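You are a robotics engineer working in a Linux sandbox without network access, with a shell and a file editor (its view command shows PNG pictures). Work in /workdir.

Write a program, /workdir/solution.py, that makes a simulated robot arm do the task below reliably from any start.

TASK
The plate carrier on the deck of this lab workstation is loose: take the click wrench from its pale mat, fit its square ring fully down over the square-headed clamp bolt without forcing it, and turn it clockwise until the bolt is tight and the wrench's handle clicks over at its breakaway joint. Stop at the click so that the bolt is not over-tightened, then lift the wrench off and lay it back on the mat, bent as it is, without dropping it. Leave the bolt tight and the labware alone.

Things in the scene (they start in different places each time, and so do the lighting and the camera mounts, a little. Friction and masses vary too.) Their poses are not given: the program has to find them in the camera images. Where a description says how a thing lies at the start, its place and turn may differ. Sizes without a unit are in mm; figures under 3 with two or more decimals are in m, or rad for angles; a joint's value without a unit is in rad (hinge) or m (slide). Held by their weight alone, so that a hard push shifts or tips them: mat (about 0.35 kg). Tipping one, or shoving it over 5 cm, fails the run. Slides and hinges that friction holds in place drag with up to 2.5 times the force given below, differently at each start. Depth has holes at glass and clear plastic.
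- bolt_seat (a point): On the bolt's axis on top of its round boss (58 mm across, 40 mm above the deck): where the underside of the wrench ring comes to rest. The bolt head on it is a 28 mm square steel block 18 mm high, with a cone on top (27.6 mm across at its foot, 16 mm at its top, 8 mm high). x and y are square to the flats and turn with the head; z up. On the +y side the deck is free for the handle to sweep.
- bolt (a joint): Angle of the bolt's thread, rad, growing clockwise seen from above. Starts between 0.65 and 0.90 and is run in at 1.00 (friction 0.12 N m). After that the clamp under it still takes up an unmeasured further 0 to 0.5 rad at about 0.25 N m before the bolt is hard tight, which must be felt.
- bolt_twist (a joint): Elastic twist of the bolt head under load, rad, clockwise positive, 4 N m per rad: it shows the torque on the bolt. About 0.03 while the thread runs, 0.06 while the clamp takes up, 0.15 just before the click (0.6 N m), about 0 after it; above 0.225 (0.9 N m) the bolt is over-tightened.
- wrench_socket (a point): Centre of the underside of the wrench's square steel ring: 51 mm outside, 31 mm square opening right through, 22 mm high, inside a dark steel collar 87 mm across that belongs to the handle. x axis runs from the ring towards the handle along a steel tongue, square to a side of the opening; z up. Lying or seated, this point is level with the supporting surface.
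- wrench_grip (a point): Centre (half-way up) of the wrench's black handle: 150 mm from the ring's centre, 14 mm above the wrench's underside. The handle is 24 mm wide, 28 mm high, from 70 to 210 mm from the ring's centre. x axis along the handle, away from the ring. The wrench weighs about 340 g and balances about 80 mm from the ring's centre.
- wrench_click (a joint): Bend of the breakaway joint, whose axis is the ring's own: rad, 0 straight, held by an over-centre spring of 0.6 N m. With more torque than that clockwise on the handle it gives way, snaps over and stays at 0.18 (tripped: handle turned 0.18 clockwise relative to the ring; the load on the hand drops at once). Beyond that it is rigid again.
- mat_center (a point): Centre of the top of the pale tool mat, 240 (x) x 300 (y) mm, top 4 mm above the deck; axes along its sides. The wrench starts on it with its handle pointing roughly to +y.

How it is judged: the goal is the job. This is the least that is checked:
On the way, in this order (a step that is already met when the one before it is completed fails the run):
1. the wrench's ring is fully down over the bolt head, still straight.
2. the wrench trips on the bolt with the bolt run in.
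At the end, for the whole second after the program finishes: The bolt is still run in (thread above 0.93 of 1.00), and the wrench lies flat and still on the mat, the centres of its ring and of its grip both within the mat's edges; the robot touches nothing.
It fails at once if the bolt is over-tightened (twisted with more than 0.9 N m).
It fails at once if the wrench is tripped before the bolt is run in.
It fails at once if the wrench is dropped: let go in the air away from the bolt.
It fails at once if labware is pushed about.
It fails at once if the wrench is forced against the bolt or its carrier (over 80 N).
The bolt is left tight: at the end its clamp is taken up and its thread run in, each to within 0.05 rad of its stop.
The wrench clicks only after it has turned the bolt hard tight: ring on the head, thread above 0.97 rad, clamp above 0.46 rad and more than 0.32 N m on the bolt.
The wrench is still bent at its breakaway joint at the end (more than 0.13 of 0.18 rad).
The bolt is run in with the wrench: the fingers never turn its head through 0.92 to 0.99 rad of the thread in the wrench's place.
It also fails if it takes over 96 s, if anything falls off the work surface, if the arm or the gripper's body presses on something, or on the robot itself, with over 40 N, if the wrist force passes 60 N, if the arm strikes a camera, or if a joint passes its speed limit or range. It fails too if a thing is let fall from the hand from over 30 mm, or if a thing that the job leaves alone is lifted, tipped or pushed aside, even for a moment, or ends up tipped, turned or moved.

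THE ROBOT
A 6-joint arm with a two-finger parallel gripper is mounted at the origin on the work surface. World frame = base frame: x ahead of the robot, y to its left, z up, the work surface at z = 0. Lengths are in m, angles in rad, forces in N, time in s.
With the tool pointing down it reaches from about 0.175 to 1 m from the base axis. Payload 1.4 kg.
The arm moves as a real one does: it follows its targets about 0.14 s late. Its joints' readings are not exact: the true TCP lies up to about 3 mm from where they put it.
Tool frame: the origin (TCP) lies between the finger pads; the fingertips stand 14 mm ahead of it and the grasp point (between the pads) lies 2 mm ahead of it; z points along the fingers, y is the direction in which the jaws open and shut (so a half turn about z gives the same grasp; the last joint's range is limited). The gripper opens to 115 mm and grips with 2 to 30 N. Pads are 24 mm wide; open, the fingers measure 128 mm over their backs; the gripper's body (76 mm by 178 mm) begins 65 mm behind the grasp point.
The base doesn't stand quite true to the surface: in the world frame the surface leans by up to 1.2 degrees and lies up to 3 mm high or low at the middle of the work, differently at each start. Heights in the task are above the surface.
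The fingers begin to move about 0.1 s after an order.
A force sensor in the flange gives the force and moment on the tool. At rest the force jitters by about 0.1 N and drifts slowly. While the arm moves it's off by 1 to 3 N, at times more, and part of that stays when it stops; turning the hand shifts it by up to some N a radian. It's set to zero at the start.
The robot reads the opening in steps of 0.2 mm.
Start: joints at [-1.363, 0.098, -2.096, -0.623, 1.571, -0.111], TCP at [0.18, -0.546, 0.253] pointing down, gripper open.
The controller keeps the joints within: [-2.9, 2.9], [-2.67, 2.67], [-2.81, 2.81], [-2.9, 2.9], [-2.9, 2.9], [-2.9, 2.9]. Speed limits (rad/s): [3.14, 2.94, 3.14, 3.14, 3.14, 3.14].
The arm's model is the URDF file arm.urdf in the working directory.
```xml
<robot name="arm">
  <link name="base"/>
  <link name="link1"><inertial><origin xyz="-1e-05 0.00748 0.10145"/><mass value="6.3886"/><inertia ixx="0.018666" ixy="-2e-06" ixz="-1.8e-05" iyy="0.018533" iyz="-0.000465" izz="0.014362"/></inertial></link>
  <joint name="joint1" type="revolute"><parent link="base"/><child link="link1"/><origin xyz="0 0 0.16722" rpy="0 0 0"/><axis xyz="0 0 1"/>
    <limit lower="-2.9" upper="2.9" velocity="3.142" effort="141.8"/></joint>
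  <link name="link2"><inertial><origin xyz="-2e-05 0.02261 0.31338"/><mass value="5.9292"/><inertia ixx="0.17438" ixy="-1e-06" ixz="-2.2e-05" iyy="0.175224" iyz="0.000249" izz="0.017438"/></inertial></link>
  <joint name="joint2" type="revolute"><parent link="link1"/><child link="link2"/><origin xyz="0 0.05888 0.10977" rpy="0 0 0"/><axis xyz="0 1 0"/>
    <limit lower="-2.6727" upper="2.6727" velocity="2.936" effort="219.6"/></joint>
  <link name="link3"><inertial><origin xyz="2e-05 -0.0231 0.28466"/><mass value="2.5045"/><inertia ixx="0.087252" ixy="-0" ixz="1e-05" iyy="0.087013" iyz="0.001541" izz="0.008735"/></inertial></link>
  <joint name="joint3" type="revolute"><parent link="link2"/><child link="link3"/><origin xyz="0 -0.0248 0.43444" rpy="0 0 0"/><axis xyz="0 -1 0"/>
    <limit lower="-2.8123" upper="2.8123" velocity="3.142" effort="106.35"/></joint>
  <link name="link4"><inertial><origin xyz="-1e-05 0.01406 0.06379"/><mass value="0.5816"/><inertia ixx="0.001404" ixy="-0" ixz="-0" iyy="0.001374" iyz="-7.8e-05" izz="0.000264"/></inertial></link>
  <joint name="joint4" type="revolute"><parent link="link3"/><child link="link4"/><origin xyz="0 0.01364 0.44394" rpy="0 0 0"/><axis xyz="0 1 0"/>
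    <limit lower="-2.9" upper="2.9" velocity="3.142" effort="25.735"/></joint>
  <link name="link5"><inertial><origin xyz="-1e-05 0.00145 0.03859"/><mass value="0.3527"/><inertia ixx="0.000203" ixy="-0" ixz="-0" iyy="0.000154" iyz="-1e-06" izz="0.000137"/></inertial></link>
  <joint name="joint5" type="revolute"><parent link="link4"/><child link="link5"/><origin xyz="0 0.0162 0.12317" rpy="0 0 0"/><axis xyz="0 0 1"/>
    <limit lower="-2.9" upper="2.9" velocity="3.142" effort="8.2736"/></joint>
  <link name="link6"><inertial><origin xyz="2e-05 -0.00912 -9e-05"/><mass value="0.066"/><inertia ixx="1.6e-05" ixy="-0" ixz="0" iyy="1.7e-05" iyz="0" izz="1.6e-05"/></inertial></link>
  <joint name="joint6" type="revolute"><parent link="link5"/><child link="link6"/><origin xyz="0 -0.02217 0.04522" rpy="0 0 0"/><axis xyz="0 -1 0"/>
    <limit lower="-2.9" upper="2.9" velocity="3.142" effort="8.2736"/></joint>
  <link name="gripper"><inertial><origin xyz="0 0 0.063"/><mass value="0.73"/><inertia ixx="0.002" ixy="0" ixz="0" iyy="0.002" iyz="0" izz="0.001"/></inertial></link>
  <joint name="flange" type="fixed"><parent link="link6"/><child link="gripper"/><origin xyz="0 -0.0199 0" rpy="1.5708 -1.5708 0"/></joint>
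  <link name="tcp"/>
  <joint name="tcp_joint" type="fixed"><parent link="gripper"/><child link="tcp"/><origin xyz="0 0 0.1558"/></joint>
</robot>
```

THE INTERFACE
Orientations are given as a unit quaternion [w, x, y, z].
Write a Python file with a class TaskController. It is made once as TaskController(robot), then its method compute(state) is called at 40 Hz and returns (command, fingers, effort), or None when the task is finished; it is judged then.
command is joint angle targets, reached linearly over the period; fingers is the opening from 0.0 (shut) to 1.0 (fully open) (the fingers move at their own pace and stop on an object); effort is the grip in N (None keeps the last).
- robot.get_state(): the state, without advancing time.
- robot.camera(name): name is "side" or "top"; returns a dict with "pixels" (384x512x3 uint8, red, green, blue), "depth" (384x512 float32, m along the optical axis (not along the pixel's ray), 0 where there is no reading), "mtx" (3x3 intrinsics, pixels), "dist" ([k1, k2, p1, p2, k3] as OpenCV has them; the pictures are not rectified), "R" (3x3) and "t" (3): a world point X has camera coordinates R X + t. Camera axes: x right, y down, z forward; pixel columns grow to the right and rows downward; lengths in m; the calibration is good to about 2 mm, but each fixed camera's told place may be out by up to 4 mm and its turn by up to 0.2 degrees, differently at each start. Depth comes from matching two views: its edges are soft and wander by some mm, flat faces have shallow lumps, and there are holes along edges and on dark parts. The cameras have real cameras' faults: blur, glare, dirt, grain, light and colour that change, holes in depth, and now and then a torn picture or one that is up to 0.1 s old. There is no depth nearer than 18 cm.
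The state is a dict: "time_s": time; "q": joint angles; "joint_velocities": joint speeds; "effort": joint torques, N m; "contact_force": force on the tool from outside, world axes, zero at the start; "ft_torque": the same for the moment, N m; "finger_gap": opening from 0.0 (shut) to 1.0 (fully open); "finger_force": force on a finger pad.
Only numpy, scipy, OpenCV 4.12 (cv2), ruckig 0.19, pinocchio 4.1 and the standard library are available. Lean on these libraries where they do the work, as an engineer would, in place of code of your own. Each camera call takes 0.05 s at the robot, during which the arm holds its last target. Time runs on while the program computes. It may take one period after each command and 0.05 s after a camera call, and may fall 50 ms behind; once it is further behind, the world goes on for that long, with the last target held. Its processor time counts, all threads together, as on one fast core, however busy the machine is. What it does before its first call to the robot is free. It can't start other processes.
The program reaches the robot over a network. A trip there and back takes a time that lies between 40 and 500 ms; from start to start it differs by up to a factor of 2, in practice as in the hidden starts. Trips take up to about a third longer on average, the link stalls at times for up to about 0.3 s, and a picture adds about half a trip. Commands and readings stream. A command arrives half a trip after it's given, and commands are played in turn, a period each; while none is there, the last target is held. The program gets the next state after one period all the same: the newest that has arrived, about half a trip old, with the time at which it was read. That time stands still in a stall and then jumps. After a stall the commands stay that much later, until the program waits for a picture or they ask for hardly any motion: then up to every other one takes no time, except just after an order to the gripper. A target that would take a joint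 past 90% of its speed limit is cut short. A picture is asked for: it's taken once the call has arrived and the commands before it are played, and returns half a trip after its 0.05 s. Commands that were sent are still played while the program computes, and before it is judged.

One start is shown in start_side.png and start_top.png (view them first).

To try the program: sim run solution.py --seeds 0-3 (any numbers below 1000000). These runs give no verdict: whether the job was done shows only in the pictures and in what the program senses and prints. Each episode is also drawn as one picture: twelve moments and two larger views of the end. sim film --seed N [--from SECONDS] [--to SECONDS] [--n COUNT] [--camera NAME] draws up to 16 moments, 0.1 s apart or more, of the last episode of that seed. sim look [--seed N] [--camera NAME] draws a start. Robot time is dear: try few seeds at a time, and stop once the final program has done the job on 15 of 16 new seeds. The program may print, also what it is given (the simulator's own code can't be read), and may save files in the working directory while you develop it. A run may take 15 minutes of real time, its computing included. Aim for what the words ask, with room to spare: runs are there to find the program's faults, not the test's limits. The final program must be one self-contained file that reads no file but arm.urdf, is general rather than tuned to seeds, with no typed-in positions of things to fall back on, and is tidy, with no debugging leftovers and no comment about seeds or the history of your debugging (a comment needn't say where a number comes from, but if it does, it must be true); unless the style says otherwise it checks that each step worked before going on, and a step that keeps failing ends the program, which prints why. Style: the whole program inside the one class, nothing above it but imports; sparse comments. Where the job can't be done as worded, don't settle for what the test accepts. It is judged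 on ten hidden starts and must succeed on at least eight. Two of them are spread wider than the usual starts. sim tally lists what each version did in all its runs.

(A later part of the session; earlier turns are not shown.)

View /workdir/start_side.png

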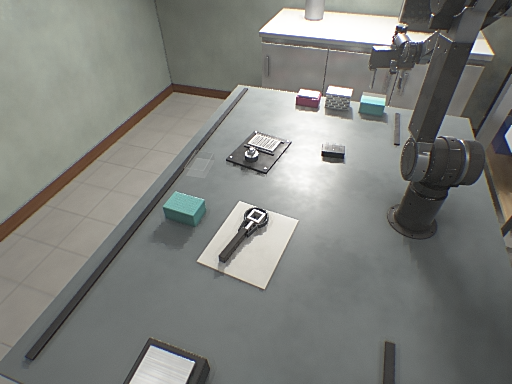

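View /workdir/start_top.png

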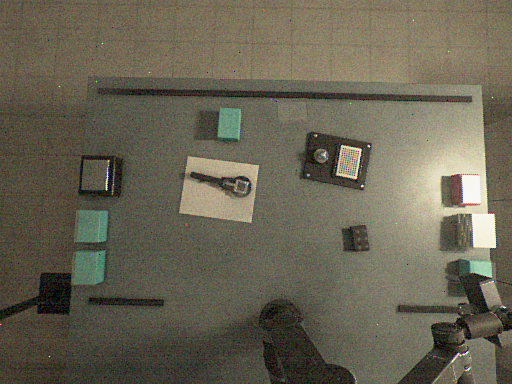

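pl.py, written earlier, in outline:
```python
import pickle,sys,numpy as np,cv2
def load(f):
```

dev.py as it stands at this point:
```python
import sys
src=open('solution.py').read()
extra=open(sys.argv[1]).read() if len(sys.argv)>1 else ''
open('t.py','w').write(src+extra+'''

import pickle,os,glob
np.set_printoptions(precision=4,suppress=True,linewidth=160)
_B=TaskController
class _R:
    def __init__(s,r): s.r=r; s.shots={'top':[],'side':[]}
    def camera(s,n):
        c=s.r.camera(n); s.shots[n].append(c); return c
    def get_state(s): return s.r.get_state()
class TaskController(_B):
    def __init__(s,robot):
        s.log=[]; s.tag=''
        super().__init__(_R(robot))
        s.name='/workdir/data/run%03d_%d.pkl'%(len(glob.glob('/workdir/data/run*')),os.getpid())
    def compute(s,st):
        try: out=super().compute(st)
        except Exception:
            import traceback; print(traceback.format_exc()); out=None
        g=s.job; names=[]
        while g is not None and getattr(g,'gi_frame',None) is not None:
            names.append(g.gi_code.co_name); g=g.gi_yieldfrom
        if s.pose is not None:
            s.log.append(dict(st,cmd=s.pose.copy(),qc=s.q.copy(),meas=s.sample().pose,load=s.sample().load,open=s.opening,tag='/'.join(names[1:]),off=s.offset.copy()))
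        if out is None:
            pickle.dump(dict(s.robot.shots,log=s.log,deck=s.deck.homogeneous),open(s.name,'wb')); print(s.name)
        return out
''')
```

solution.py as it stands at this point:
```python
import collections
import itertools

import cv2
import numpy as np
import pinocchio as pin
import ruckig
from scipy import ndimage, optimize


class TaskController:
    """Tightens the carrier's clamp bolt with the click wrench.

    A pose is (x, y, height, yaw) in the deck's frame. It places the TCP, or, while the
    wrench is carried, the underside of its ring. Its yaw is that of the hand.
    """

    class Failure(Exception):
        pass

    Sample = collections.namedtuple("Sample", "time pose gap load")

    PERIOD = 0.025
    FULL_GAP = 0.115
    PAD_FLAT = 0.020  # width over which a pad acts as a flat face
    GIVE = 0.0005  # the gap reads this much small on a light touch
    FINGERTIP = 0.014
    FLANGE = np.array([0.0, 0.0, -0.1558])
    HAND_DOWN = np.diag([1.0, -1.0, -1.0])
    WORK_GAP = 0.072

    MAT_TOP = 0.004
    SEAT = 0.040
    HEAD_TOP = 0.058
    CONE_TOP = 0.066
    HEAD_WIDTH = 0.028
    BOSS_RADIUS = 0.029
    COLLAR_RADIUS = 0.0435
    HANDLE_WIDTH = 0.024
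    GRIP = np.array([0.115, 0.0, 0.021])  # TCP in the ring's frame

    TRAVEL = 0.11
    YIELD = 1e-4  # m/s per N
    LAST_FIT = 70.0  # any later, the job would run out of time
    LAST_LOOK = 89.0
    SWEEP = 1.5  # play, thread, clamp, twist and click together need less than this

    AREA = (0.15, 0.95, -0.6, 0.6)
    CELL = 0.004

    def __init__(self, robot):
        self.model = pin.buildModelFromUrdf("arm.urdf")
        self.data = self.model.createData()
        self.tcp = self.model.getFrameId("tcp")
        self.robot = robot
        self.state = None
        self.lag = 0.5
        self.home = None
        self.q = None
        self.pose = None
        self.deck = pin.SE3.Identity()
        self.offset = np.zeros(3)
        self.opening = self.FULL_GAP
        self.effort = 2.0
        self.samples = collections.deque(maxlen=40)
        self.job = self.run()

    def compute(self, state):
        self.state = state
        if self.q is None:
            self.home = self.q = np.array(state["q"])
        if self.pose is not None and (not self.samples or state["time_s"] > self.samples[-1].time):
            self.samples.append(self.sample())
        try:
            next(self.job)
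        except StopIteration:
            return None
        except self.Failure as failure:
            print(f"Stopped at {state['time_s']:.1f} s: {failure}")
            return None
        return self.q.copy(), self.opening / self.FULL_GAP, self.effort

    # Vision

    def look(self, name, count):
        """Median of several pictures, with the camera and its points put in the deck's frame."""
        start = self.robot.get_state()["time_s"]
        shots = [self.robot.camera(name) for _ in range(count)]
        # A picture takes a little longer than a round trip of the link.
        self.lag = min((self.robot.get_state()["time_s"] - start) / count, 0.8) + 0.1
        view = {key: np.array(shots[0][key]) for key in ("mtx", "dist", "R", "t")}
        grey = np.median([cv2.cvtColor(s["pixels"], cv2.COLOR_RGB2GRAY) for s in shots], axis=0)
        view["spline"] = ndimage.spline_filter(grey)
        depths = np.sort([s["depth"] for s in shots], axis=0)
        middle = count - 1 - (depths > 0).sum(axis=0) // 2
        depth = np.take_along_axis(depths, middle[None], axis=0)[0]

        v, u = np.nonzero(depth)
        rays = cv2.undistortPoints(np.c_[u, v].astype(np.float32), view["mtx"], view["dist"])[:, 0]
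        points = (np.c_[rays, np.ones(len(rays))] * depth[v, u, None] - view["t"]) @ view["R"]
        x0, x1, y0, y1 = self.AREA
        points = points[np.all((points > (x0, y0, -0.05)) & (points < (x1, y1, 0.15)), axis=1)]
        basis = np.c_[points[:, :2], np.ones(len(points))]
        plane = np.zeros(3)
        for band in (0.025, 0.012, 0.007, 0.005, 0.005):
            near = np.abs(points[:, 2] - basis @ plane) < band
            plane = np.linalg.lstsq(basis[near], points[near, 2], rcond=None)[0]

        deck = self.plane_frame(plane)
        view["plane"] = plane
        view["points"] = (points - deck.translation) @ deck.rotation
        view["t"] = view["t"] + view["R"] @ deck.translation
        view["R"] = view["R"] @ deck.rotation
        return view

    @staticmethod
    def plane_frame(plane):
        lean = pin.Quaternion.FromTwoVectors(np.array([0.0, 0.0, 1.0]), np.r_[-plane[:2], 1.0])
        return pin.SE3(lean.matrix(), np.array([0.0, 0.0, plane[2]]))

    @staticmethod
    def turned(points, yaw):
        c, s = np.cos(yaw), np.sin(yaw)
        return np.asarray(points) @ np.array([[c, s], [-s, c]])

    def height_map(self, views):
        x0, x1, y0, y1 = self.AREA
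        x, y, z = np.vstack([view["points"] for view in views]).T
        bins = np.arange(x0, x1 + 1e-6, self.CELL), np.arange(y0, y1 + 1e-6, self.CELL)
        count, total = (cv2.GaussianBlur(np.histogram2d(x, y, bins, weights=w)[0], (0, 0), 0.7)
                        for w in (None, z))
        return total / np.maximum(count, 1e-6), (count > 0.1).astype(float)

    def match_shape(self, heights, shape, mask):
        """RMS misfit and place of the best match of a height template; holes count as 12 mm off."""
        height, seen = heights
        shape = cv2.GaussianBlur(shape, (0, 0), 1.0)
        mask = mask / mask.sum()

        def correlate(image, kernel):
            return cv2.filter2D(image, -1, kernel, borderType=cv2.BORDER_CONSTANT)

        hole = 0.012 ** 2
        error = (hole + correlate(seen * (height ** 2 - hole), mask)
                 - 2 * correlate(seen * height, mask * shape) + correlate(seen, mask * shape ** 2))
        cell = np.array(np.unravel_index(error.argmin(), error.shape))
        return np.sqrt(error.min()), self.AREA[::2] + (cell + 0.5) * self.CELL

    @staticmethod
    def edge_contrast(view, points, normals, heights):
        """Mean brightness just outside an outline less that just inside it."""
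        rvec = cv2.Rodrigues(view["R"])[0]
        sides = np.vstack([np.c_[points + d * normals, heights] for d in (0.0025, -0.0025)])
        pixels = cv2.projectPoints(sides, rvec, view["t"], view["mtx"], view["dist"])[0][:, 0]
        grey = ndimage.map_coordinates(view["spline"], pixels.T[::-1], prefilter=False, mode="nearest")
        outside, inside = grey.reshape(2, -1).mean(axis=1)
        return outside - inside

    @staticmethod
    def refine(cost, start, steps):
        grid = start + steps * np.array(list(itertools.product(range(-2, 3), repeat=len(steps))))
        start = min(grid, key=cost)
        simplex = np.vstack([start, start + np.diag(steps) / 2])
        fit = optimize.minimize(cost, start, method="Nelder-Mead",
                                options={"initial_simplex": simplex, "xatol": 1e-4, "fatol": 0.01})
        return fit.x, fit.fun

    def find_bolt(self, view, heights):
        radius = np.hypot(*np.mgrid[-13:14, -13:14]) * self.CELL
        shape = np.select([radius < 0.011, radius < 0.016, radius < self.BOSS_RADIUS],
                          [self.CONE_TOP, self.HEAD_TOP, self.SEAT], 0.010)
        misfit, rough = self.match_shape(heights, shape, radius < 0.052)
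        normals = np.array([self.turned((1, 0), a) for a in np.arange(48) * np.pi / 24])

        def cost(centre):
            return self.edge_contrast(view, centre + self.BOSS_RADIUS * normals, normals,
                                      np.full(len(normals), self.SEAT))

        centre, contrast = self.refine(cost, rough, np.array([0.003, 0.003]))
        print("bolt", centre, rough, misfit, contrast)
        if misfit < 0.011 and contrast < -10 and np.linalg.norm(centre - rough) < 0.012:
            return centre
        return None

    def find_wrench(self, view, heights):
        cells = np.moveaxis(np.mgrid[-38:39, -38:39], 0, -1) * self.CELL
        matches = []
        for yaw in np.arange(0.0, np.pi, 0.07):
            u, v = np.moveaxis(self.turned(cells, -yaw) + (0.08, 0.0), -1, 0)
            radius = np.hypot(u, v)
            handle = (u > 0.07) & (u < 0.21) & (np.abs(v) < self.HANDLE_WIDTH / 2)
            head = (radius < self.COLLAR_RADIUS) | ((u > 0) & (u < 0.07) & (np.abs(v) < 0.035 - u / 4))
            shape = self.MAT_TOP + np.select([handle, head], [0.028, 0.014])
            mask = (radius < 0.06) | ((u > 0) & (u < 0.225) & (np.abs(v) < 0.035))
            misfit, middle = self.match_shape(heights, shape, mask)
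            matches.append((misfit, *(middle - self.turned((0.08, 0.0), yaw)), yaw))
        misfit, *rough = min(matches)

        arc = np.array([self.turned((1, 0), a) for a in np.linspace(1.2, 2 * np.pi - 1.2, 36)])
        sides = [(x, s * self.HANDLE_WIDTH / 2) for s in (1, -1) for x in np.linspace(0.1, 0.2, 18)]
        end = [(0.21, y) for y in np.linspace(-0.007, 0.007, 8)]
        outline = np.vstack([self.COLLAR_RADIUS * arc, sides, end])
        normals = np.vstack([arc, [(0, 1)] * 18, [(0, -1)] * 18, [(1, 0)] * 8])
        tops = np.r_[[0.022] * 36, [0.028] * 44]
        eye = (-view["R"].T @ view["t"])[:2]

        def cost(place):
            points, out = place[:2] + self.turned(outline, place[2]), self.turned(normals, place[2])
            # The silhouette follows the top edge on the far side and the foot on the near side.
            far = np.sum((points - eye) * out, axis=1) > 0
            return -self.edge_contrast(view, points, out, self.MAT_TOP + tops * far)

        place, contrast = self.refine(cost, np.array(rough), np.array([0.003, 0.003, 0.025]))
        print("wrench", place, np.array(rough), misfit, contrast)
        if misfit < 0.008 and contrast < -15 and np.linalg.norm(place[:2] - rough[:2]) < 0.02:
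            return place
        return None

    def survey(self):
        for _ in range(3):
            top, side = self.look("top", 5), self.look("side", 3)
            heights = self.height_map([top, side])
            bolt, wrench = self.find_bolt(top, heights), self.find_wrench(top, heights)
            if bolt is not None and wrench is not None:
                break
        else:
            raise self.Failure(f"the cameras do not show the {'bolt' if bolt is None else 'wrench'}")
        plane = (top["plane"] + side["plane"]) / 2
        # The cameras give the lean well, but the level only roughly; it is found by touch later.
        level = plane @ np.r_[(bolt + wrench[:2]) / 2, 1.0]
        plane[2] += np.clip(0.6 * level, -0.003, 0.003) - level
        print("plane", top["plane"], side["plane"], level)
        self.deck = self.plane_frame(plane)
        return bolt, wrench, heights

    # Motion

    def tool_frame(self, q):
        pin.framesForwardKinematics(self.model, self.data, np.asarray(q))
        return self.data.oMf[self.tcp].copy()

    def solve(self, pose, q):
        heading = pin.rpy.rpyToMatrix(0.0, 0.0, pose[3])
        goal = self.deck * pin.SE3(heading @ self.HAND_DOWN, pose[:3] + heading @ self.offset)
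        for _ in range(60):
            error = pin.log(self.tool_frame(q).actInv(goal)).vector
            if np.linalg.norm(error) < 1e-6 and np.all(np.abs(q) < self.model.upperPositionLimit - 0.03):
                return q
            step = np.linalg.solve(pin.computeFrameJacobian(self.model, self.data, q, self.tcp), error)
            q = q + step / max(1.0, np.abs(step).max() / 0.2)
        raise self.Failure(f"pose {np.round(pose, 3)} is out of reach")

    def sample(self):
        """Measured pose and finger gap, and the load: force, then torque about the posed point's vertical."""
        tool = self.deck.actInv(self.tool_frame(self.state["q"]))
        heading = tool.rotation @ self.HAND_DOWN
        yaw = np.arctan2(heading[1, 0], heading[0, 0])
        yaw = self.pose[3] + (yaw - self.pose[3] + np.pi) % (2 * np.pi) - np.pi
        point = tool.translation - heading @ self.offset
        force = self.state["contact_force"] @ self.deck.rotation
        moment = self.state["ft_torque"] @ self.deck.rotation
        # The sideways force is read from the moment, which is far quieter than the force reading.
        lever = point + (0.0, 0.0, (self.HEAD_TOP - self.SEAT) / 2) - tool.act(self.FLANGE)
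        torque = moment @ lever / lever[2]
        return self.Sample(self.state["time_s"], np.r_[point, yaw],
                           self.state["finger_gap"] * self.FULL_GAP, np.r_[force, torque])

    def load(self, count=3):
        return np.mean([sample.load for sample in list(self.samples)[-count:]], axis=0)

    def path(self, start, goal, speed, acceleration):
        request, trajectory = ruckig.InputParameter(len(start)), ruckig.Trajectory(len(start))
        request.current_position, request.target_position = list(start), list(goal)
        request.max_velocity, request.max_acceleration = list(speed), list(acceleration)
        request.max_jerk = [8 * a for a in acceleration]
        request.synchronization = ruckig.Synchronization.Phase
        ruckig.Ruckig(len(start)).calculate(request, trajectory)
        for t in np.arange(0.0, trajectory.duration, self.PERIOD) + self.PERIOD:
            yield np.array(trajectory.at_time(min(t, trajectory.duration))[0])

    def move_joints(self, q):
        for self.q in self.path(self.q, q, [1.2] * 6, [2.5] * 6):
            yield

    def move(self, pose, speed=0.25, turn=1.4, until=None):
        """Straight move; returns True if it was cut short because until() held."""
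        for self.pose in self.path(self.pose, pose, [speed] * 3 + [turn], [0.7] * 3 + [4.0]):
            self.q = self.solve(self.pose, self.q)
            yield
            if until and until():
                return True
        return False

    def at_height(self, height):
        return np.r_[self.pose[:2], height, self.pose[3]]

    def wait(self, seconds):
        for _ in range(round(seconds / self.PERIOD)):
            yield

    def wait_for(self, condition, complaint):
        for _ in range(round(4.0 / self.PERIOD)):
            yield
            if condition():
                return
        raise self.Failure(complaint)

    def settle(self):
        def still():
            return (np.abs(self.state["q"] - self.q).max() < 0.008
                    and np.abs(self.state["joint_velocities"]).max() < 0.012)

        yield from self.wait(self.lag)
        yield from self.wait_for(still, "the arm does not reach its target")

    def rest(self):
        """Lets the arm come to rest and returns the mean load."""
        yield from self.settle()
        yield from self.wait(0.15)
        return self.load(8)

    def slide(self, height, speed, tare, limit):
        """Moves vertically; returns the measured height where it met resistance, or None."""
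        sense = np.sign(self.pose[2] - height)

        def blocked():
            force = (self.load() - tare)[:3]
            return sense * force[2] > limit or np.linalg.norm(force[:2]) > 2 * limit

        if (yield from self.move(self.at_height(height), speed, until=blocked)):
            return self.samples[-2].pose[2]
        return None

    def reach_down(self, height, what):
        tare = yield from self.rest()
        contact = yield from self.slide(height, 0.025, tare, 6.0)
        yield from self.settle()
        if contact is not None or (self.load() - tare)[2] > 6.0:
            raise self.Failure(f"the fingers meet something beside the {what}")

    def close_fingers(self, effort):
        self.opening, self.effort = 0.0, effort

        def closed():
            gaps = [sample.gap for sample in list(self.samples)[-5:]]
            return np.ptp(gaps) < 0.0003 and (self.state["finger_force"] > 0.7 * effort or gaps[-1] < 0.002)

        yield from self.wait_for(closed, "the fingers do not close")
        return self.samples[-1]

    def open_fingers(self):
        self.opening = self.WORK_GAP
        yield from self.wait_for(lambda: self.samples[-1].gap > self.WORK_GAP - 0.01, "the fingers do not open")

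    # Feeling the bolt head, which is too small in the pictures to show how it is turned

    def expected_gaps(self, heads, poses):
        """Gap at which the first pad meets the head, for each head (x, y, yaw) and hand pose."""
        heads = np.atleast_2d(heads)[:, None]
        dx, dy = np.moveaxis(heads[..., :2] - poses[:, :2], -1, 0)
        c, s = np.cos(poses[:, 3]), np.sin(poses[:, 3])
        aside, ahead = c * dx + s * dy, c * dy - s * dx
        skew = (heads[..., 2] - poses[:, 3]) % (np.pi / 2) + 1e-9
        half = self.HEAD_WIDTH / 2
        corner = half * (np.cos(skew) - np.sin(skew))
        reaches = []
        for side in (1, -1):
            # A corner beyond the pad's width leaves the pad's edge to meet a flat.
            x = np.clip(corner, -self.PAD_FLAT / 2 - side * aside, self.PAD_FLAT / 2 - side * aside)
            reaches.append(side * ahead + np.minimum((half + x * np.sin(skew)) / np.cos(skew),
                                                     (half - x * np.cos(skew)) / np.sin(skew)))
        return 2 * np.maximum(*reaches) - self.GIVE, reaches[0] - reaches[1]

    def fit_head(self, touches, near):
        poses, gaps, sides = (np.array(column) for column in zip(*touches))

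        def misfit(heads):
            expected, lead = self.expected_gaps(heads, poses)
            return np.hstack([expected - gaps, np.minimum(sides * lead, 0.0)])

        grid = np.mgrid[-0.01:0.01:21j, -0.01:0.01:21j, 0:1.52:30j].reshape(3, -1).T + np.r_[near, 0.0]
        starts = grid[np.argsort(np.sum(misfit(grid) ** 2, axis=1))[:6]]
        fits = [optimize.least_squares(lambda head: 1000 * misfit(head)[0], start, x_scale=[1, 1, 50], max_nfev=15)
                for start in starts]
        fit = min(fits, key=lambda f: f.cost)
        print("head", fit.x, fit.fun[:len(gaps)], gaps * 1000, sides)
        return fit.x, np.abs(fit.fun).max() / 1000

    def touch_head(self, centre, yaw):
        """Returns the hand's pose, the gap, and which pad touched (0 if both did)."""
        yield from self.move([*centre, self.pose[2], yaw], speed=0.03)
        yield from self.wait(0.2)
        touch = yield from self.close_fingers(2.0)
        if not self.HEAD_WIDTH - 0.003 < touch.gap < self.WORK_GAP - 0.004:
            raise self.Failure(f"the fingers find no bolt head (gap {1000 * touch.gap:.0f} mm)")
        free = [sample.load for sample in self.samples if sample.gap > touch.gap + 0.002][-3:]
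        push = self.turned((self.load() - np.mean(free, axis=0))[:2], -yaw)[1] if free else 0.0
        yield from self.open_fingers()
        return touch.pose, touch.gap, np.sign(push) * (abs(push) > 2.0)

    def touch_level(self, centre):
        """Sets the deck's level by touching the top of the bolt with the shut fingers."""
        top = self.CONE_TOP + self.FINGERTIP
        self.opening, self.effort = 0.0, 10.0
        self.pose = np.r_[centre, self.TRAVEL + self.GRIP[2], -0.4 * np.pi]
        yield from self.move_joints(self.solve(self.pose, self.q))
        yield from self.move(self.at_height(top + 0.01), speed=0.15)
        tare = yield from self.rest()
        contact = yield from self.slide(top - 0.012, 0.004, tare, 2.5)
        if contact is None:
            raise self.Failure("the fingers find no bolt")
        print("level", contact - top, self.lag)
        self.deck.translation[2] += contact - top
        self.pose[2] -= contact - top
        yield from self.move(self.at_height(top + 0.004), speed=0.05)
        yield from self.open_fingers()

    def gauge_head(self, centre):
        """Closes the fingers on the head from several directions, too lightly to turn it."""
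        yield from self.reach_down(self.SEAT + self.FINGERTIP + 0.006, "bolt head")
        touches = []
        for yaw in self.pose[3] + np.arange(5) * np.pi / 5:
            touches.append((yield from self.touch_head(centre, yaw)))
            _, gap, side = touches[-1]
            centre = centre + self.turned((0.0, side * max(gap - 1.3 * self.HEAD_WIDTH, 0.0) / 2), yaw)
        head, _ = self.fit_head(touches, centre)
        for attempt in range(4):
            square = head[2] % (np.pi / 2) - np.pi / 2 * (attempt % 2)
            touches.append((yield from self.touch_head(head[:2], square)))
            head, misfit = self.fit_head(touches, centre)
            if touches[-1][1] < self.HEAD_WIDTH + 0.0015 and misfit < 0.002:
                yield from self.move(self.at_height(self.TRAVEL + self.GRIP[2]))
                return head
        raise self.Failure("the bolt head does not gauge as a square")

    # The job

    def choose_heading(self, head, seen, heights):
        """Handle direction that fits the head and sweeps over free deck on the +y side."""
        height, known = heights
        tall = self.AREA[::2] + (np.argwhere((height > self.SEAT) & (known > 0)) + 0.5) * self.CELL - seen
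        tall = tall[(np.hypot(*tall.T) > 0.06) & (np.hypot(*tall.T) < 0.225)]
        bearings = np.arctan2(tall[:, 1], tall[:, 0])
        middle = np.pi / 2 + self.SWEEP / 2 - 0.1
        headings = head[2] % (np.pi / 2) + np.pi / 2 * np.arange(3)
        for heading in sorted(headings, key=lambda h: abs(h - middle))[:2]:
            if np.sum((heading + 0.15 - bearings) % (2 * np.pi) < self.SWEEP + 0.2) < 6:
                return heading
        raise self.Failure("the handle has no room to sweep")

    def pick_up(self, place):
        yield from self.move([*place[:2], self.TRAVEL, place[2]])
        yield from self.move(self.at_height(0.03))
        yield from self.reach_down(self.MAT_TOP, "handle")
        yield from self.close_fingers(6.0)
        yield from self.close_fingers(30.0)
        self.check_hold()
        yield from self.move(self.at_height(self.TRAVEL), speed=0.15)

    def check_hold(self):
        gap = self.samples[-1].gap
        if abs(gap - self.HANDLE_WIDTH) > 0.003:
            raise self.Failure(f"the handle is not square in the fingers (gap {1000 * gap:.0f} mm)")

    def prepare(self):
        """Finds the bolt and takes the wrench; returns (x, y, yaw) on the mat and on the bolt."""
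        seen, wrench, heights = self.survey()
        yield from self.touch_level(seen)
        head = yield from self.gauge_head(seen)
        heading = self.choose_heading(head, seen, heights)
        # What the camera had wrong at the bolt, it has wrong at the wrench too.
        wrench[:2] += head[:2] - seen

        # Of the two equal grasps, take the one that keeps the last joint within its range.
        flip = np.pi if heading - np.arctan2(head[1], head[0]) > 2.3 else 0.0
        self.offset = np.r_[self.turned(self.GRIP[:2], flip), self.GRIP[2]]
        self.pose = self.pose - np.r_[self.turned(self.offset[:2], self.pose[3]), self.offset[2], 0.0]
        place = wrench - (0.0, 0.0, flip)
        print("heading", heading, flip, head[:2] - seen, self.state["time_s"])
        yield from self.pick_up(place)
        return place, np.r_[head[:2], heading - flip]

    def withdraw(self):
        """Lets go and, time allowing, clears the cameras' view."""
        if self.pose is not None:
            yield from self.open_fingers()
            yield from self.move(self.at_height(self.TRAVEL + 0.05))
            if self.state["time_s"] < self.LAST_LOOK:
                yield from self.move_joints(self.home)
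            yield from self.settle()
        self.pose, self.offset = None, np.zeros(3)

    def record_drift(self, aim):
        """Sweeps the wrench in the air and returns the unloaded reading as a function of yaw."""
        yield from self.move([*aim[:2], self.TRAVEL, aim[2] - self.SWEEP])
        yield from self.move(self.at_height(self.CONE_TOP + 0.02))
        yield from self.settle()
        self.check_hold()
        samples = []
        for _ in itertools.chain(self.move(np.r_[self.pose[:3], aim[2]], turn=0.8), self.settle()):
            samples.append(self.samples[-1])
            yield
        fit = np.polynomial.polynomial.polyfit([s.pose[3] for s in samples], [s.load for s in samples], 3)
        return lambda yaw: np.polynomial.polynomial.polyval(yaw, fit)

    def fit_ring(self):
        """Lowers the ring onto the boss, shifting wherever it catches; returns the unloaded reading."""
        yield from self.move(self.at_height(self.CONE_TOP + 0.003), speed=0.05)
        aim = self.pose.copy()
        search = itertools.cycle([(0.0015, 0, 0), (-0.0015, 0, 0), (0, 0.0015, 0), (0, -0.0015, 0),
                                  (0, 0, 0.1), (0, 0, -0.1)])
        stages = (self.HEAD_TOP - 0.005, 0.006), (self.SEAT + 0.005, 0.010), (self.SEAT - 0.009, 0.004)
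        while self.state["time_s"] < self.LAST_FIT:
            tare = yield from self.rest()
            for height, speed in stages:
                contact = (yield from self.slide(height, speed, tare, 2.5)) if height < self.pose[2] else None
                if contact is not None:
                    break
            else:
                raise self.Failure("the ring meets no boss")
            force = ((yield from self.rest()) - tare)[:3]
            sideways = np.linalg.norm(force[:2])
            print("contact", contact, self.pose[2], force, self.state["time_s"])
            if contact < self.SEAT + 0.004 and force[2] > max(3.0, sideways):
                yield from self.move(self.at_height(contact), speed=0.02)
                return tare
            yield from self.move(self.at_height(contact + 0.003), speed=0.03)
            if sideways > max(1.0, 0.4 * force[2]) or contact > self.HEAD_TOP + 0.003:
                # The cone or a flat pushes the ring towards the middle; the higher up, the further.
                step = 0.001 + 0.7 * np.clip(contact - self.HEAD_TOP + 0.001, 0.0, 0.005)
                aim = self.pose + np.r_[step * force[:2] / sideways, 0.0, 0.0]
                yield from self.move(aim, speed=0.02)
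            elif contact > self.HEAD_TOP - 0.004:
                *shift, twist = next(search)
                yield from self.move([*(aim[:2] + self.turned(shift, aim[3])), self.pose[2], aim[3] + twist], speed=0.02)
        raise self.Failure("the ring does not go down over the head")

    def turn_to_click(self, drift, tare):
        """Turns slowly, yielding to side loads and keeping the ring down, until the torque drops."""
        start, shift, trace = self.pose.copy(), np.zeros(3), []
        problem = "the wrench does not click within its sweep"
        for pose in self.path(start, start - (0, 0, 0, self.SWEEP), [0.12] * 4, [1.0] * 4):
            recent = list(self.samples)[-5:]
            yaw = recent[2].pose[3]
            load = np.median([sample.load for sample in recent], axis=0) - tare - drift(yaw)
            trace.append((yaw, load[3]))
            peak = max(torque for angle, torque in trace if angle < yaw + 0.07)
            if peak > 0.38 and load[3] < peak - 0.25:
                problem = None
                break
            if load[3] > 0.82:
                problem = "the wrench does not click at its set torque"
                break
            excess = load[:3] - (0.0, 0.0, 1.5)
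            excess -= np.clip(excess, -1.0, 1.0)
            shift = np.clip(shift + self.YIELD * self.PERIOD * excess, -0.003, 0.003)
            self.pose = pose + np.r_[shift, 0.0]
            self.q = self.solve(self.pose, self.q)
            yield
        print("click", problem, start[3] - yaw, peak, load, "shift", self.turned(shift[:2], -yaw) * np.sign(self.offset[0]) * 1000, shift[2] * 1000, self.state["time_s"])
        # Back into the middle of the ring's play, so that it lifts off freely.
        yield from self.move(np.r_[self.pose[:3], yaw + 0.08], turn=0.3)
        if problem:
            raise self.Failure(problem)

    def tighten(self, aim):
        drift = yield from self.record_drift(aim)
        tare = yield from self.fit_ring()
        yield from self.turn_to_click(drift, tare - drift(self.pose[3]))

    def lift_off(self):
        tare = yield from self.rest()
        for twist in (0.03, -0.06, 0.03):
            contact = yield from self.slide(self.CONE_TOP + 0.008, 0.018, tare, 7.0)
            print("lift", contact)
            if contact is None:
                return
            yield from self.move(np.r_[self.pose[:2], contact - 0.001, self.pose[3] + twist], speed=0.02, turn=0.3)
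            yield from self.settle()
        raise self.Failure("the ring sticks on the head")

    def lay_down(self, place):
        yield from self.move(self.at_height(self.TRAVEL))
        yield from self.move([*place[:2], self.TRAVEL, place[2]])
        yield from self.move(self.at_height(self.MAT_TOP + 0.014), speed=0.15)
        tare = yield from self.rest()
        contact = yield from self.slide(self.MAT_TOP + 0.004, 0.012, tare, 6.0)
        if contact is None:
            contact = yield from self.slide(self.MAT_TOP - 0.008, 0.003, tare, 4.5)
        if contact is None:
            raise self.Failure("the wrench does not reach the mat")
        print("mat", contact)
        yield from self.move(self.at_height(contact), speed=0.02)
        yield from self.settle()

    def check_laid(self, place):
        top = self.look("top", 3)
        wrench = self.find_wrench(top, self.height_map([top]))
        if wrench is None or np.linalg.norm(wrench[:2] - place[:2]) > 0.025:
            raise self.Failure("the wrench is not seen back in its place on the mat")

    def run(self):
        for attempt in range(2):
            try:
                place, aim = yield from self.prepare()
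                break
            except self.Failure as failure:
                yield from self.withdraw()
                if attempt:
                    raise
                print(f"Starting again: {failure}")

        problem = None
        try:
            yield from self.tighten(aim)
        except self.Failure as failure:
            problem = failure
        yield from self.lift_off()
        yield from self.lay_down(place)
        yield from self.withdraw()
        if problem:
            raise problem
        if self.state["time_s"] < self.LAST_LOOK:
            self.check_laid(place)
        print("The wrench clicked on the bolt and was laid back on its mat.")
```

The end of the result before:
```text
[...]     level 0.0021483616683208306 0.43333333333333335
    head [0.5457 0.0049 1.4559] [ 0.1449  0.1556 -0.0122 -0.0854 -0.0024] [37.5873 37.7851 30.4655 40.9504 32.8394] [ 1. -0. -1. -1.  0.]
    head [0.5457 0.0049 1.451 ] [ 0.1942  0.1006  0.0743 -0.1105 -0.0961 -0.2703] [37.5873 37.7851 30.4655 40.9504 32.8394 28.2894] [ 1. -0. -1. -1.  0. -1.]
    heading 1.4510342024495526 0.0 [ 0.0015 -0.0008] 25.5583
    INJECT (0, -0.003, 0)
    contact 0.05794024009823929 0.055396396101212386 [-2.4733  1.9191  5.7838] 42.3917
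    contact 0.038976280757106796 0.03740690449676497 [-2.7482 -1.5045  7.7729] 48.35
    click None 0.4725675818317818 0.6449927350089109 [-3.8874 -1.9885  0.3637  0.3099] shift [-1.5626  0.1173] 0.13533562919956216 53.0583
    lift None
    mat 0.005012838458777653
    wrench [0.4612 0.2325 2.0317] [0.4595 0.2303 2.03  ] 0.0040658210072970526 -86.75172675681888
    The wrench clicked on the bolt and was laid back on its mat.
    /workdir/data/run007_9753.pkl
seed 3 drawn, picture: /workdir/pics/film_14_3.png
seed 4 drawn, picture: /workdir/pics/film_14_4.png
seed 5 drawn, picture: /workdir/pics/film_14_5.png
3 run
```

```bash
cd /workdir; cat > an3.py <<'E'
from pl import *
from scipy import ndimage
for k,f in enumerate(sys.argv[1:]):
    L=load(f); m=np.array(['fit_ring' in t for t in L['tag']])
    F,M,yaw,t=L['contact_force'][m],L['ft_torque'][m],L['meas'][m,3],L['time_s'][m]
    F=F-F[30:50].mean(0); M=M-M[30:50].mean(0)
    h=np.c_[np.cos(yaw),np.sin(yaw)]*np.sign(L['off'][m,:1]); tg=np.c_[-h[:,1],h[:,0]]
    Mr=M+np.cross(np.c_[.115*h,np.full(len(h),.1768)],F)
    sm=lambda a:ndimage.uniform_filter1d(a,8,axis=0)
    loc=lambda a:np.c_[(a[:,:2]*h).sum(1),(a[:,:2]*tg).sum(1)]
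    cop=np.c_[-Mr[:,1],Mr[:,0]]
    plot(t,[('F along,side,z',sm(np.c_[loc(F),F[:,2]])),('Fz*cop along,side',sm(loc(cop))),('z',np.c_[L['cmd'][m,2],L['meas'][m,2]]*1e3)],'pics/an%d.png'%k,H=220)
cv2.imwrite('pics/a.png',np.vstack([cv2.imread('pics/an%d.png'%i) for i in range(k+1)]))
E
python an3.py data/run007_9755.pkl data/run007_9753.pkl
```

View /workdir/pics/a.png

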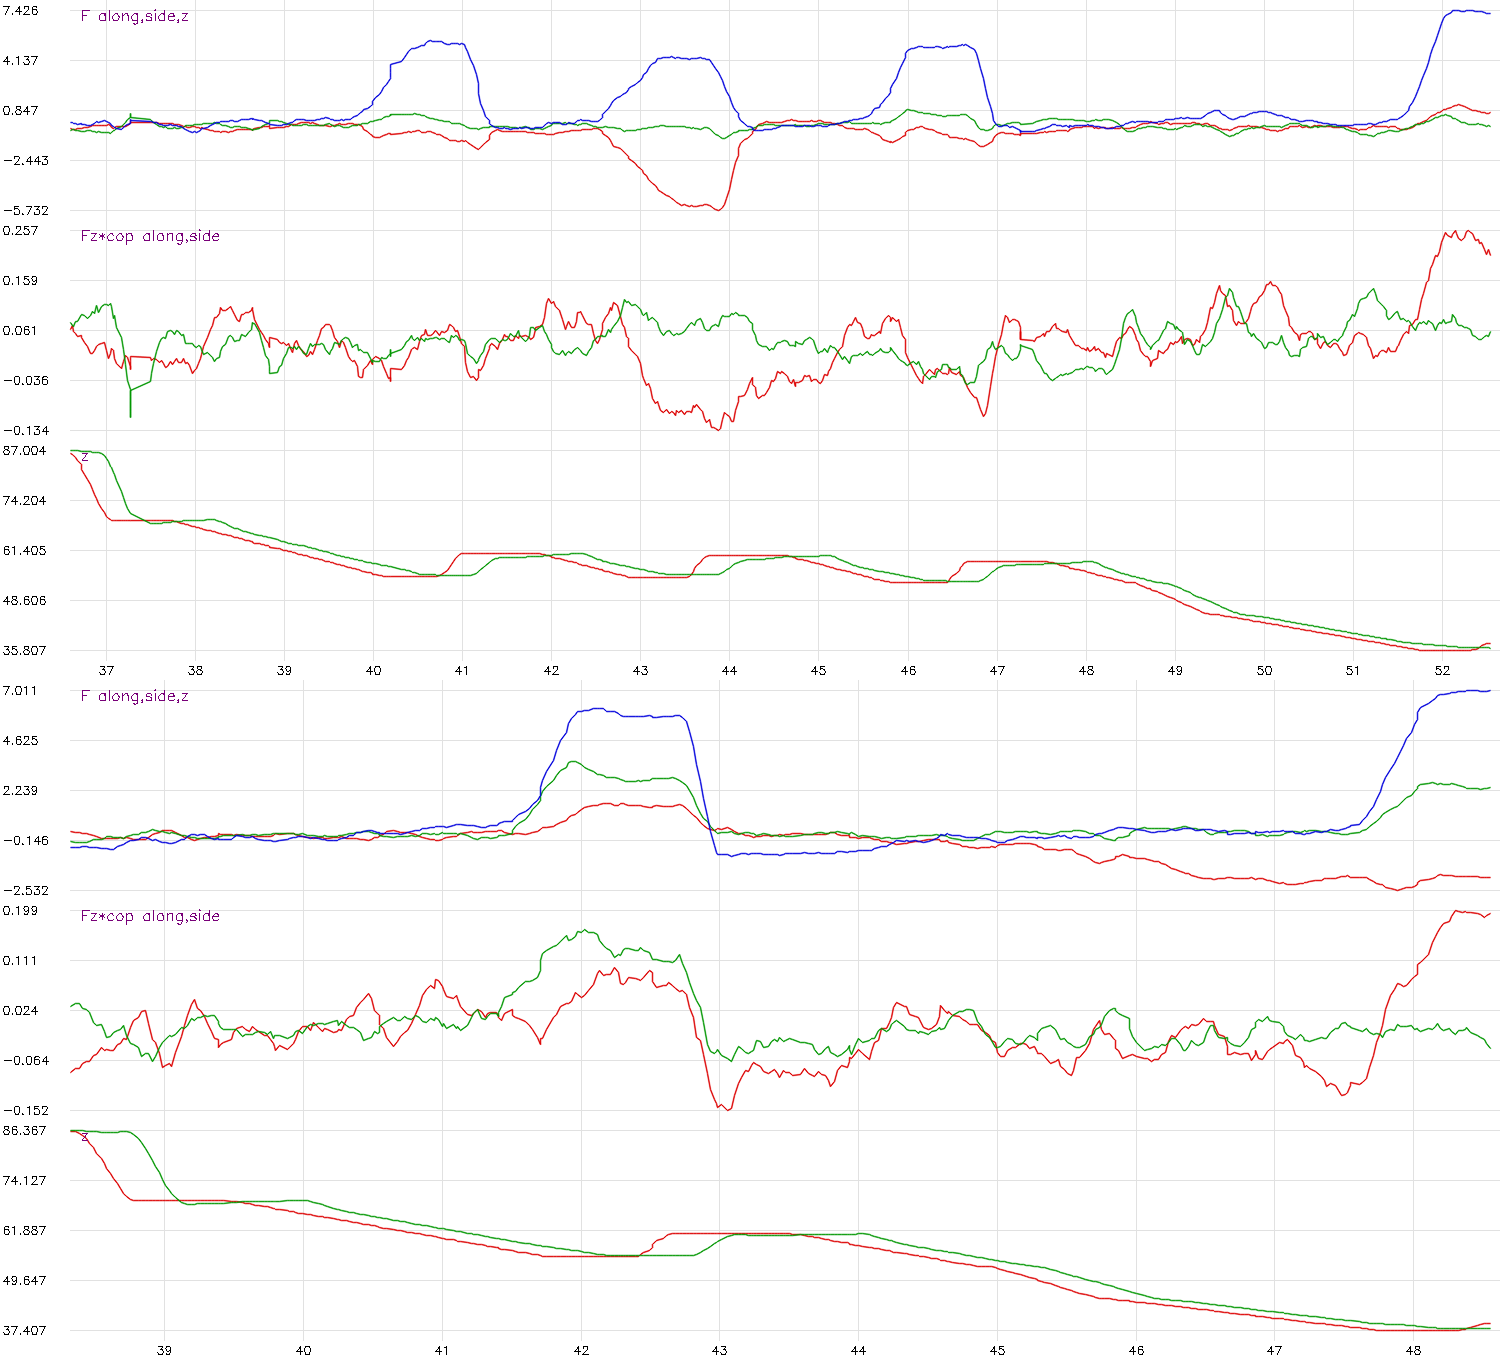

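```bash
cd /workdir; python - <<'E'
s=open('solution.py').read()
def rep(a,b):
    global s
    assert s.count(a)==1,(a,s.count(a)); s=s.replace(a,b)
a=s.index("    def fit_ring"); b=s.index("    def turn_to_click")
s=s[:a]+'''    def fit_ring(self):
        """Lowers the ring onto the boss, shifting wherever it catches; returns the unloaded reading."""
        yield from self.move(self.at_height(self.CONE_TOP + 0.003), speed=0.05)
        aim = self.pose.copy()
        search = itertools.cycle([(-0.002, 0, 0), (0.002, 0, 0), (0, 0, 0.12), (0, 0, -0.12),
                                  (0, 0.002, 0), (0, -0.002, 0)])
        stages = [(self.HEAD_TOP + 0.003, 0.007), (self.HEAD_TOP - 0.004, 0.003),
                  (self.SEAT + 0.004, 0.012), (self.SEAT - 0.006, 0.0035)]
        rise = 0.0  # how far the catches have tilted the ring up in the grip
        while self.state["time_s"] < self.LAST_FIT and rise < 0.008:
            tare = yield from self.rest()
            for height, speed in stages:
                if height - rise < self.pose[2]:
                    contact = yield from self.slide(height - rise, speed, tare, 2.5)
                    if contact is not None:
                        break
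            else:
                raise self.Failure("the ring meets no boss")
            force = ((yield from self.rest()) - tare)[:3]
            sideways, above_head = np.linalg.norm(force[:2]), contact + rise - self.HEAD_TOP
            print("contact", contact, self.pose[2], rise, force, self.state["time_s"])
            if contact + rise < self.SEAT + 0.004 and force[2] > max(3.0, sideways):
                yield from self.move(self.at_height(contact), speed=0.02)
                return tare
            if force[2] > 4.0:
                rise += max(contact - self.pose[2] - 0.001, 0.0)
            yield from self.move(self.at_height(contact + 0.002), speed=0.03)
            if sideways > max(1.2, 0.4 * force[2]) or above_head > 0.003:
                # The cone or a flat pushes the ring towards the middle; the higher up, the further it is off.
                step = np.interp(above_head, (-0.004, -0.001, 0.008), (0.0012, 0.0025, 0.008))
                aim = self.pose + np.r_[step * force[:2] / sideways, 0.0, 0.0]
                yield from self.move(aim, speed=0.02)
            elif above_head > -0.005:
                *shift, twist = next(search)
                shift = self.turned(shift, aim[3]) * np.sign(self.offset[0])
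                yield from self.move([*(aim[:2] + shift), self.pose[2], aim[3] + twist], speed=0.02)
        raise self.Failure("the ring does not go down over the head")

'''+s[b:]
rep('''        plane[2] += np.clip(0.6 * level, -0.003, 0.003) - level
        print("plane", top["plane"], side["plane"], level)''','''        plane[2] -= level
        print("plane", top["plane"] @ np.r_[bolt, 1], side["plane"] @ np.r_[bolt, 1], plane @ np.r_[bolt, 1])''')
rep("self.at_height(top + 0.01)","self.at_height(top + 0.011)")
rep("LAST_FIT = 70.0","LAST_FIT = 67.0")
open('solution.py','w').write(s)
E
python dev.py inj.py && sim run t.py --seeds 3-4 | grep -v -e '^    bolt' -e '^    head '
```

```text
seed 3: ran (82.76 s, 0.61 s of it while the program computed)
  peaks (forces smoothed over 0.04 s; joint_speed as a share of its limit): {'wrist_N': 20.0, 'joint_speed': 0.43}
  printed:
    wrench [0.4239 0.2163 1.8602] [0.4291 0.214  1.89  ] 0.003592321310580599 -82.53515204876166
    plane -0.00426615808178437 -0.002798061838432321 0.0013592412016209358
    level -0.0011175685886950365 0.5194666666666666
    heading 2.0272817592879027 0.0 [-0.0003  0.0022] 28.5833
    INJECT (0, 0, 0.16)
    contact 0.057256785989693165 0.05559443650748294 0.0 [-1.1758  0.5138  6.5909] 46.2333
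    contact 0.056999918112688126 0.0555762224971761 0.0006623494822102236 [-4.5251  4.6953  8.1712] 49.4083
    contact 0.056415556108960936 0.054719354620171065 0.0010860450977222495 [ 2.0489 -0.9306  1.0447] 52.75
    contact 0.05676865834190044 0.05518499261644387 0.0010860450977222495 [-2.8993  3.115   7.7486] 55.8417
    contact 0.055508249023449696 0.05381309484938338 0.0016697108231788172 [-0.8645  0.6171  5.3242] 59.4167
    contact 0.05498494089864797 0.053227685530932635 0.0023648649972451315 [ 0.5072 -0.9573  5.8103] 62.8167
    contact 0.05471943734275943 0.05292937740613092 0.003122120364960468 [-1.378   0.5446  7.2749] 66.35
    lift None
    mat 0.003858204239930156
    Stopped at 81.2 s: the ring does not go down over the head
    /workdir/data/run009_12125.pkl
seed 4: ran (73.03 s, 1.05 s of it while the program computed)
  peaks (forces smoothed over 0.04 s; joint_speed as a share of its limit): {'wrist_N': 14.15, 'joint_speed': 0.44}
  printed:
    wrench [0.6056 0.1928 2.1593] [0.6091 0.1919 2.17  ] 0.0035437956215309398 -63.449150435009734
    plane -0.0050635185070466784 -0.0017121196277466383 0.0005989481058647737
    level 0.004639834574632101 0.3916666666666667
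    heading 1.6181751794993573 0.0 [0.0031 0.0017] 24.6
    INJECT (0.0035, 0, 0)
    contact 0.05720808784646643 0.055444436507482944 0.0 [-0.8024 -0.7918  4.54  ] 42.2833
    contact 0.039045730699571554 0.03728634866101652 0.0007636513389834851 [-0.7661  1.1388  7.8386] 48.7
    click None 0.727811809019002 0.5945852629175514 [2.9928 3.1569 0.0872 0.3161] shift [ 0.1814 -0.2739] 0.0030934287250909565 55.4583
    lift None
    mat 0.004867236977051784
    wrench [0.6065 0.193  2.1562] [0.6091 0.1919 2.17  ] 0.004677441446825872 -64.23194044775487
    The wrench clicked on the bolt and was laid back on its mat.
    /workdir/data/run009_12126.pkl
seed 3 drawn, picture: /workdir/pics/film_16_3.png
seed 4 drawn, picture: /workdir/pics/film_16_4.png
2 run
```

```bash
cd /workdir; python - <<'E'
s=open('solution.py').read()
def rep(a,b):
    global s
    assert s.count(a)==1,(a,s.count(a)); s=s.replace(a,b)
rep('''        rise = 0.0  #''','''        searching = False
        rise = 0.0  #''')
rep('''            if sideways > max(1.2, 0.4 * force[2]) or above_head > 0.003:
''','''            pushed = sideways > max(1.2, 0.4 * force[2]) or above_head > 0.003
            entered = above_head < -0.005
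            if pushed and (entered or not searching):
''')
rep('''            elif above_head > -0.005:
''','''            elif not entered:
                searching = True
''')
open('solution.py','w').write(s)
E
python dev.py inj.py && sim run t.py --seeds 3 | grep -v -e '^    bolt' -e '^    head '; python dev.py && sim run t.py --seeds 6-9
```

```text
seed 3: ran (91.2 s, 1.03 s of it while the program computed)
  peaks (forces smoothed over 0.04 s; joint_speed as a share of its limit): {'wrist_N': 20.0, 'joint_speed': 0.43}
  printed:
    wrench [0.4239 0.2163 1.8602] [0.4291 0.214  1.89  ] 0.003592321310580599 -82.53515204876166
    plane -0.00426615808178437 -0.002798061838432321 0.0013592412016209358
    level -0.0011175685886950365 0.5194666666666666
    heading 2.0272817592879027 0.0 [-0.0003  0.0022] 28.5833
    INJECT (0, 0, 0.16)
    contact 0.057256785989693165 0.05559443650748294 0.0 [-1.1758  0.5138  6.5909] 46.2333
    contact 0.056999918112688126 0.0555762224971761 0.0006623494822102236 [-4.5251  4.6953  8.1712] 49.4083
    contact 0.056416102232240195 0.05479435462017107 0.0010860450977222495 [-0.8556  0.5792  5.1757] 52.775
    contact 0.05595420667119159 0.053985538739723136 0.0017077927097913738 [-0.419   0.3662  6.2322] 56.4667
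    contact 0.037232233233210295 0.03528603935874018 0.002676460641259825 [-0.9741  2.7006  8.2351] 63.8083
    click None 0.9826808296069691 0.6228382621401053 [0.2647 1.478  1.2065 0.0803] shift [0.6075 0.8981] -0.3165529439047111 72.9667
    lift None
    mat 0.006232673654953346
    wrench [0.4247 0.2165 1.8647] [0.4251 0.222  1.89  ] 0.0043027626709185845 -83.03076177563425
    The wrench clicked on the bolt and was laid back on its mat.
    /workdir/data/run011_13280.pkl
seed 3 drawn, picture: /workdir/pics/film_17_3.png
1 run
seed 6: ran (75.28 s, 1.09 s of it while the program computed)
  peaks (forces smoothed over 0.04 s; joint_speed as a share of its limit): {'wrist_N': 21.84, 'joint_speed': 0.44}
  printed:
    bolt [ 0.5176 -0.0164] [ 0.52  -0.018] 0.004326995226962873 -91.44165085161939
    wrench [0.5035 0.1758 1.8128] [0.5077 0.1765 1.82  ] 0.0033597570643731124 -78.50558957905167
    plane 0.0008493936875491014 0.0031406152397709637 -0.00022705131075838412
    level 0.004212352213097348 0.5305666666666667
    head [ 0.5194 -0.0146  0.2958] [-0.3063  0.5364  0.142   0.3395  0.0739] [32.246  42.7308 34.8177 35.0156 38.5765] [ 1.  1. -1. -1. -1.]
    head [ 0.5195 -0.0145  0.3026] [-0.3357  0.6185  0.1709  0.1826  0.0834 -0.1522] [32.246  42.7308 34.8177 35.0156 38.5765 28.0916] [ 1.  1. -1. -1. -1. -0.]
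    heading 1.8734107980620178 0.0 [0.0019 0.0019] 27.9917
    contact 0.03924180959741591 0.03735000000000001 0.0 [0.0487 1.6176 7.4165] 48.925
    click None 0.8648043074659344 0.6441470516083478 [1.1209 2.099  0.3962 0.3798] shift [0.4533 0.6396] -0.24202555742445442 56.975
    lift None
    mat 0.004359298266110707
    wrench [0.5027 0.1759 1.8193] [0.5037 0.1765 1.82  ] 0.004150903972040989 -78.46688726731476
    The wrench clicked on the bolt and was laid back on its mat.
    /workdir/data/run012_13930.pkl
seed 7: ran (72.37 s, 1.1 s of it while the program computed)
  peaks (forces smoothed over 0.04 s; joint_speed as a share of its limit): {'wrist_N': 24.32, 'joint_speed': 0.4}
  printed:
    bolt [ 0.4785 -0.0512] [ 0.48  -0.054] 0.004690961772222036 -85.52788012207193
    wrench [0.5581 0.1115 1.6921] [0.5607 0.1105 1.68  ] 0.004014323093770857 -87.02102000839179
    plane -0.001062919110618836 -0.0027559483214613023 -0.0016610702020085737
    level 0.0019428382428793023 0.5166666666666667
    head [ 0.4803 -0.0497 -0.0122] [ 0.1443 -0.0881 -0.0475  0.1065  0.1414] [37.7851 39.9613 28.0916 38.5765 34.6199] [ 1.  1.  0. -0. -0.]
    head [ 0.4803 -0.0497  1.5577] [ 0.13   -0.1256 -0.0087  0.1119  0.1429 -0.0778] [37.7851 39.9613 28.0916 38.5765 34.6199 28.0916] [ 1.  1.  0. -0. -0. -0.]
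    heading 1.5576730596452113 0.0 [0.0017 0.0015] 27.55
    contact 0.03937454699228787 0.03726250000000001 0.0 [0.7824 1.9185 7.0135] 48.475
    click None 0.612116431550709 0.6146338104422444 [-0.8438 -0.163  -0.5316  0.1597] shift [0.7842 0.8308] -0.19314217164632178 54.4333
    lift None
    mat 0.0045348755457985425
    wrench [0.5572 0.1114 1.6948] [0.5567 0.1145 1.68  ] 0.004377757223484786 -87.45067154858526
    The wrench clicked on the bolt and was laid back on its mat.
    /workdir/data/run012_13929.pkl
seed 8: ran (72.37 s, 1.08 s of it while the program computed)
  peaks (forces smoothed over 0.04 s; joint_speed as a share of its limit): {'wrist_N': 12.86, 'joint_speed': 0.44}
  printed:
    bolt [ 0.677  -0.1439] [ 0.676 -0.146] 0.004315359854182392 -91.11395444967579
    wrench [0.4745 0.2062 1.8561] [0.4771 0.206  1.89  ] 0.0033953837678765086 -79.00440297916056
    plane 0.001829946289646057 0.004873153993153568 -0.00036996239961530585
    level 0.0017730141838635527 0.4778
    head [ 0.6777 -0.1431  0.3612] [-0.1392  0.2604  0.2113 -0.0684  0.0838] [29.4764 38.5765 35.609  34.0264 38.7743] [ 1.  1. -0. -0. -1.]
    head [ 0.6777 -0.1432  0.356 ] [-0.2548  0.2403  0.2275  0.134   0.1252 -0.2871] [29.4764 38.5765 35.609  34.0264 38.7743 28.0916] [ 1.  1. -0. -0. -1. -0.]
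    heading 1.9268374209615686 0.0 [0.0007 0.0007] 26.0583
    contact 0.040127744507987825 0.03840000000000001 0.0 [-0.3998  1.4583  7.1815] 47.0333
    click None 0.7486303615204868 0.6565434061479298 [-1.5406  3.9403  1.2833  0.3453] shift [-1.2062  0.2936] 0.06473085539559661 54.0917
    lift None
    mat 0.0038487402990235522
    wrench [0.4748 0.2062 1.8547] [0.4771 0.214  1.89  ] 0.004257054003099684 -82.22299365192472
    The wrench clicked on the bolt and was laid back on its mat.
    /workdir/data/run012_13932.pkl
seed 9: ran (71.13 s, 1.12 s of it while the program computed)
  peaks (forces smoothed over 0.04 s; joint_speed as a share of its limit): {'wrist_N': 19.1, 'joint_speed': 0.44}
  printed:
    bolt [ 0.5315 -0.1426] [ 0.532 -0.142] 0.005171222504003645 -107.89722513932729
    wrench [0.5854 0.0756 2.0331] [0.5835 0.0743 2.03  ] 0.00359695053242416 -106.28020000899366
    plane -0.001800244998484472 -0.0032381987140515257 0.0009954315811048532
    level 0.0017201059692442816 0.4694666666666667
    head [ 0.5277 -0.144   0.1457] [-0.1152  0.2233  0.0033  0.2677  0.0039] [38.3786 41.9395 32.4438 39.5656 37.1917] [-1. -1.  1.  1.  1.]
    head [ 0.5276 -0.1441  0.1519] [-0.1633  0.3944  0.0376  0.1247  0.046  -0.2164] [38.3786 41.9395 32.4438 39.5656 37.1917 28.0916] [-1. -1.  1.  1.  1. -0.]
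    heading 1.7226821269798198 0.0 [-0.0039 -0.0015] 26.95
    contact 0.039699359251147426 0.03805000000000001 0.0 [-0.5923  0.2119  6.7392] 47.7
    click None 0.5547339431552116 0.6235116544569996 [-1.6998  1.1451 -0.9196  0.3665] shift [0.8628 0.7419] -0.4639426686646416 53.1167
    lift None
    mat 0.0041925882709026654
    wrench [0.5866 0.0762 2.0334] [0.5875 0.0743 2.03  ] 0.004620402206113997 -101.64454351675046
    The wrench clicked on the bolt and was laid back on its mat.
    /workdir/data/run012_13931.pkl
seed 6 drawn, picture: /workdir/pics/film_21_6.png
seed 7 drawn, picture: /workdir/pics/film_21_7.png
seed 8 drawn, picture: /workdir/pics/film_21_8.png
seed 9 drawn, picture: /workdir/pics/film_21_9.png
4 run
```

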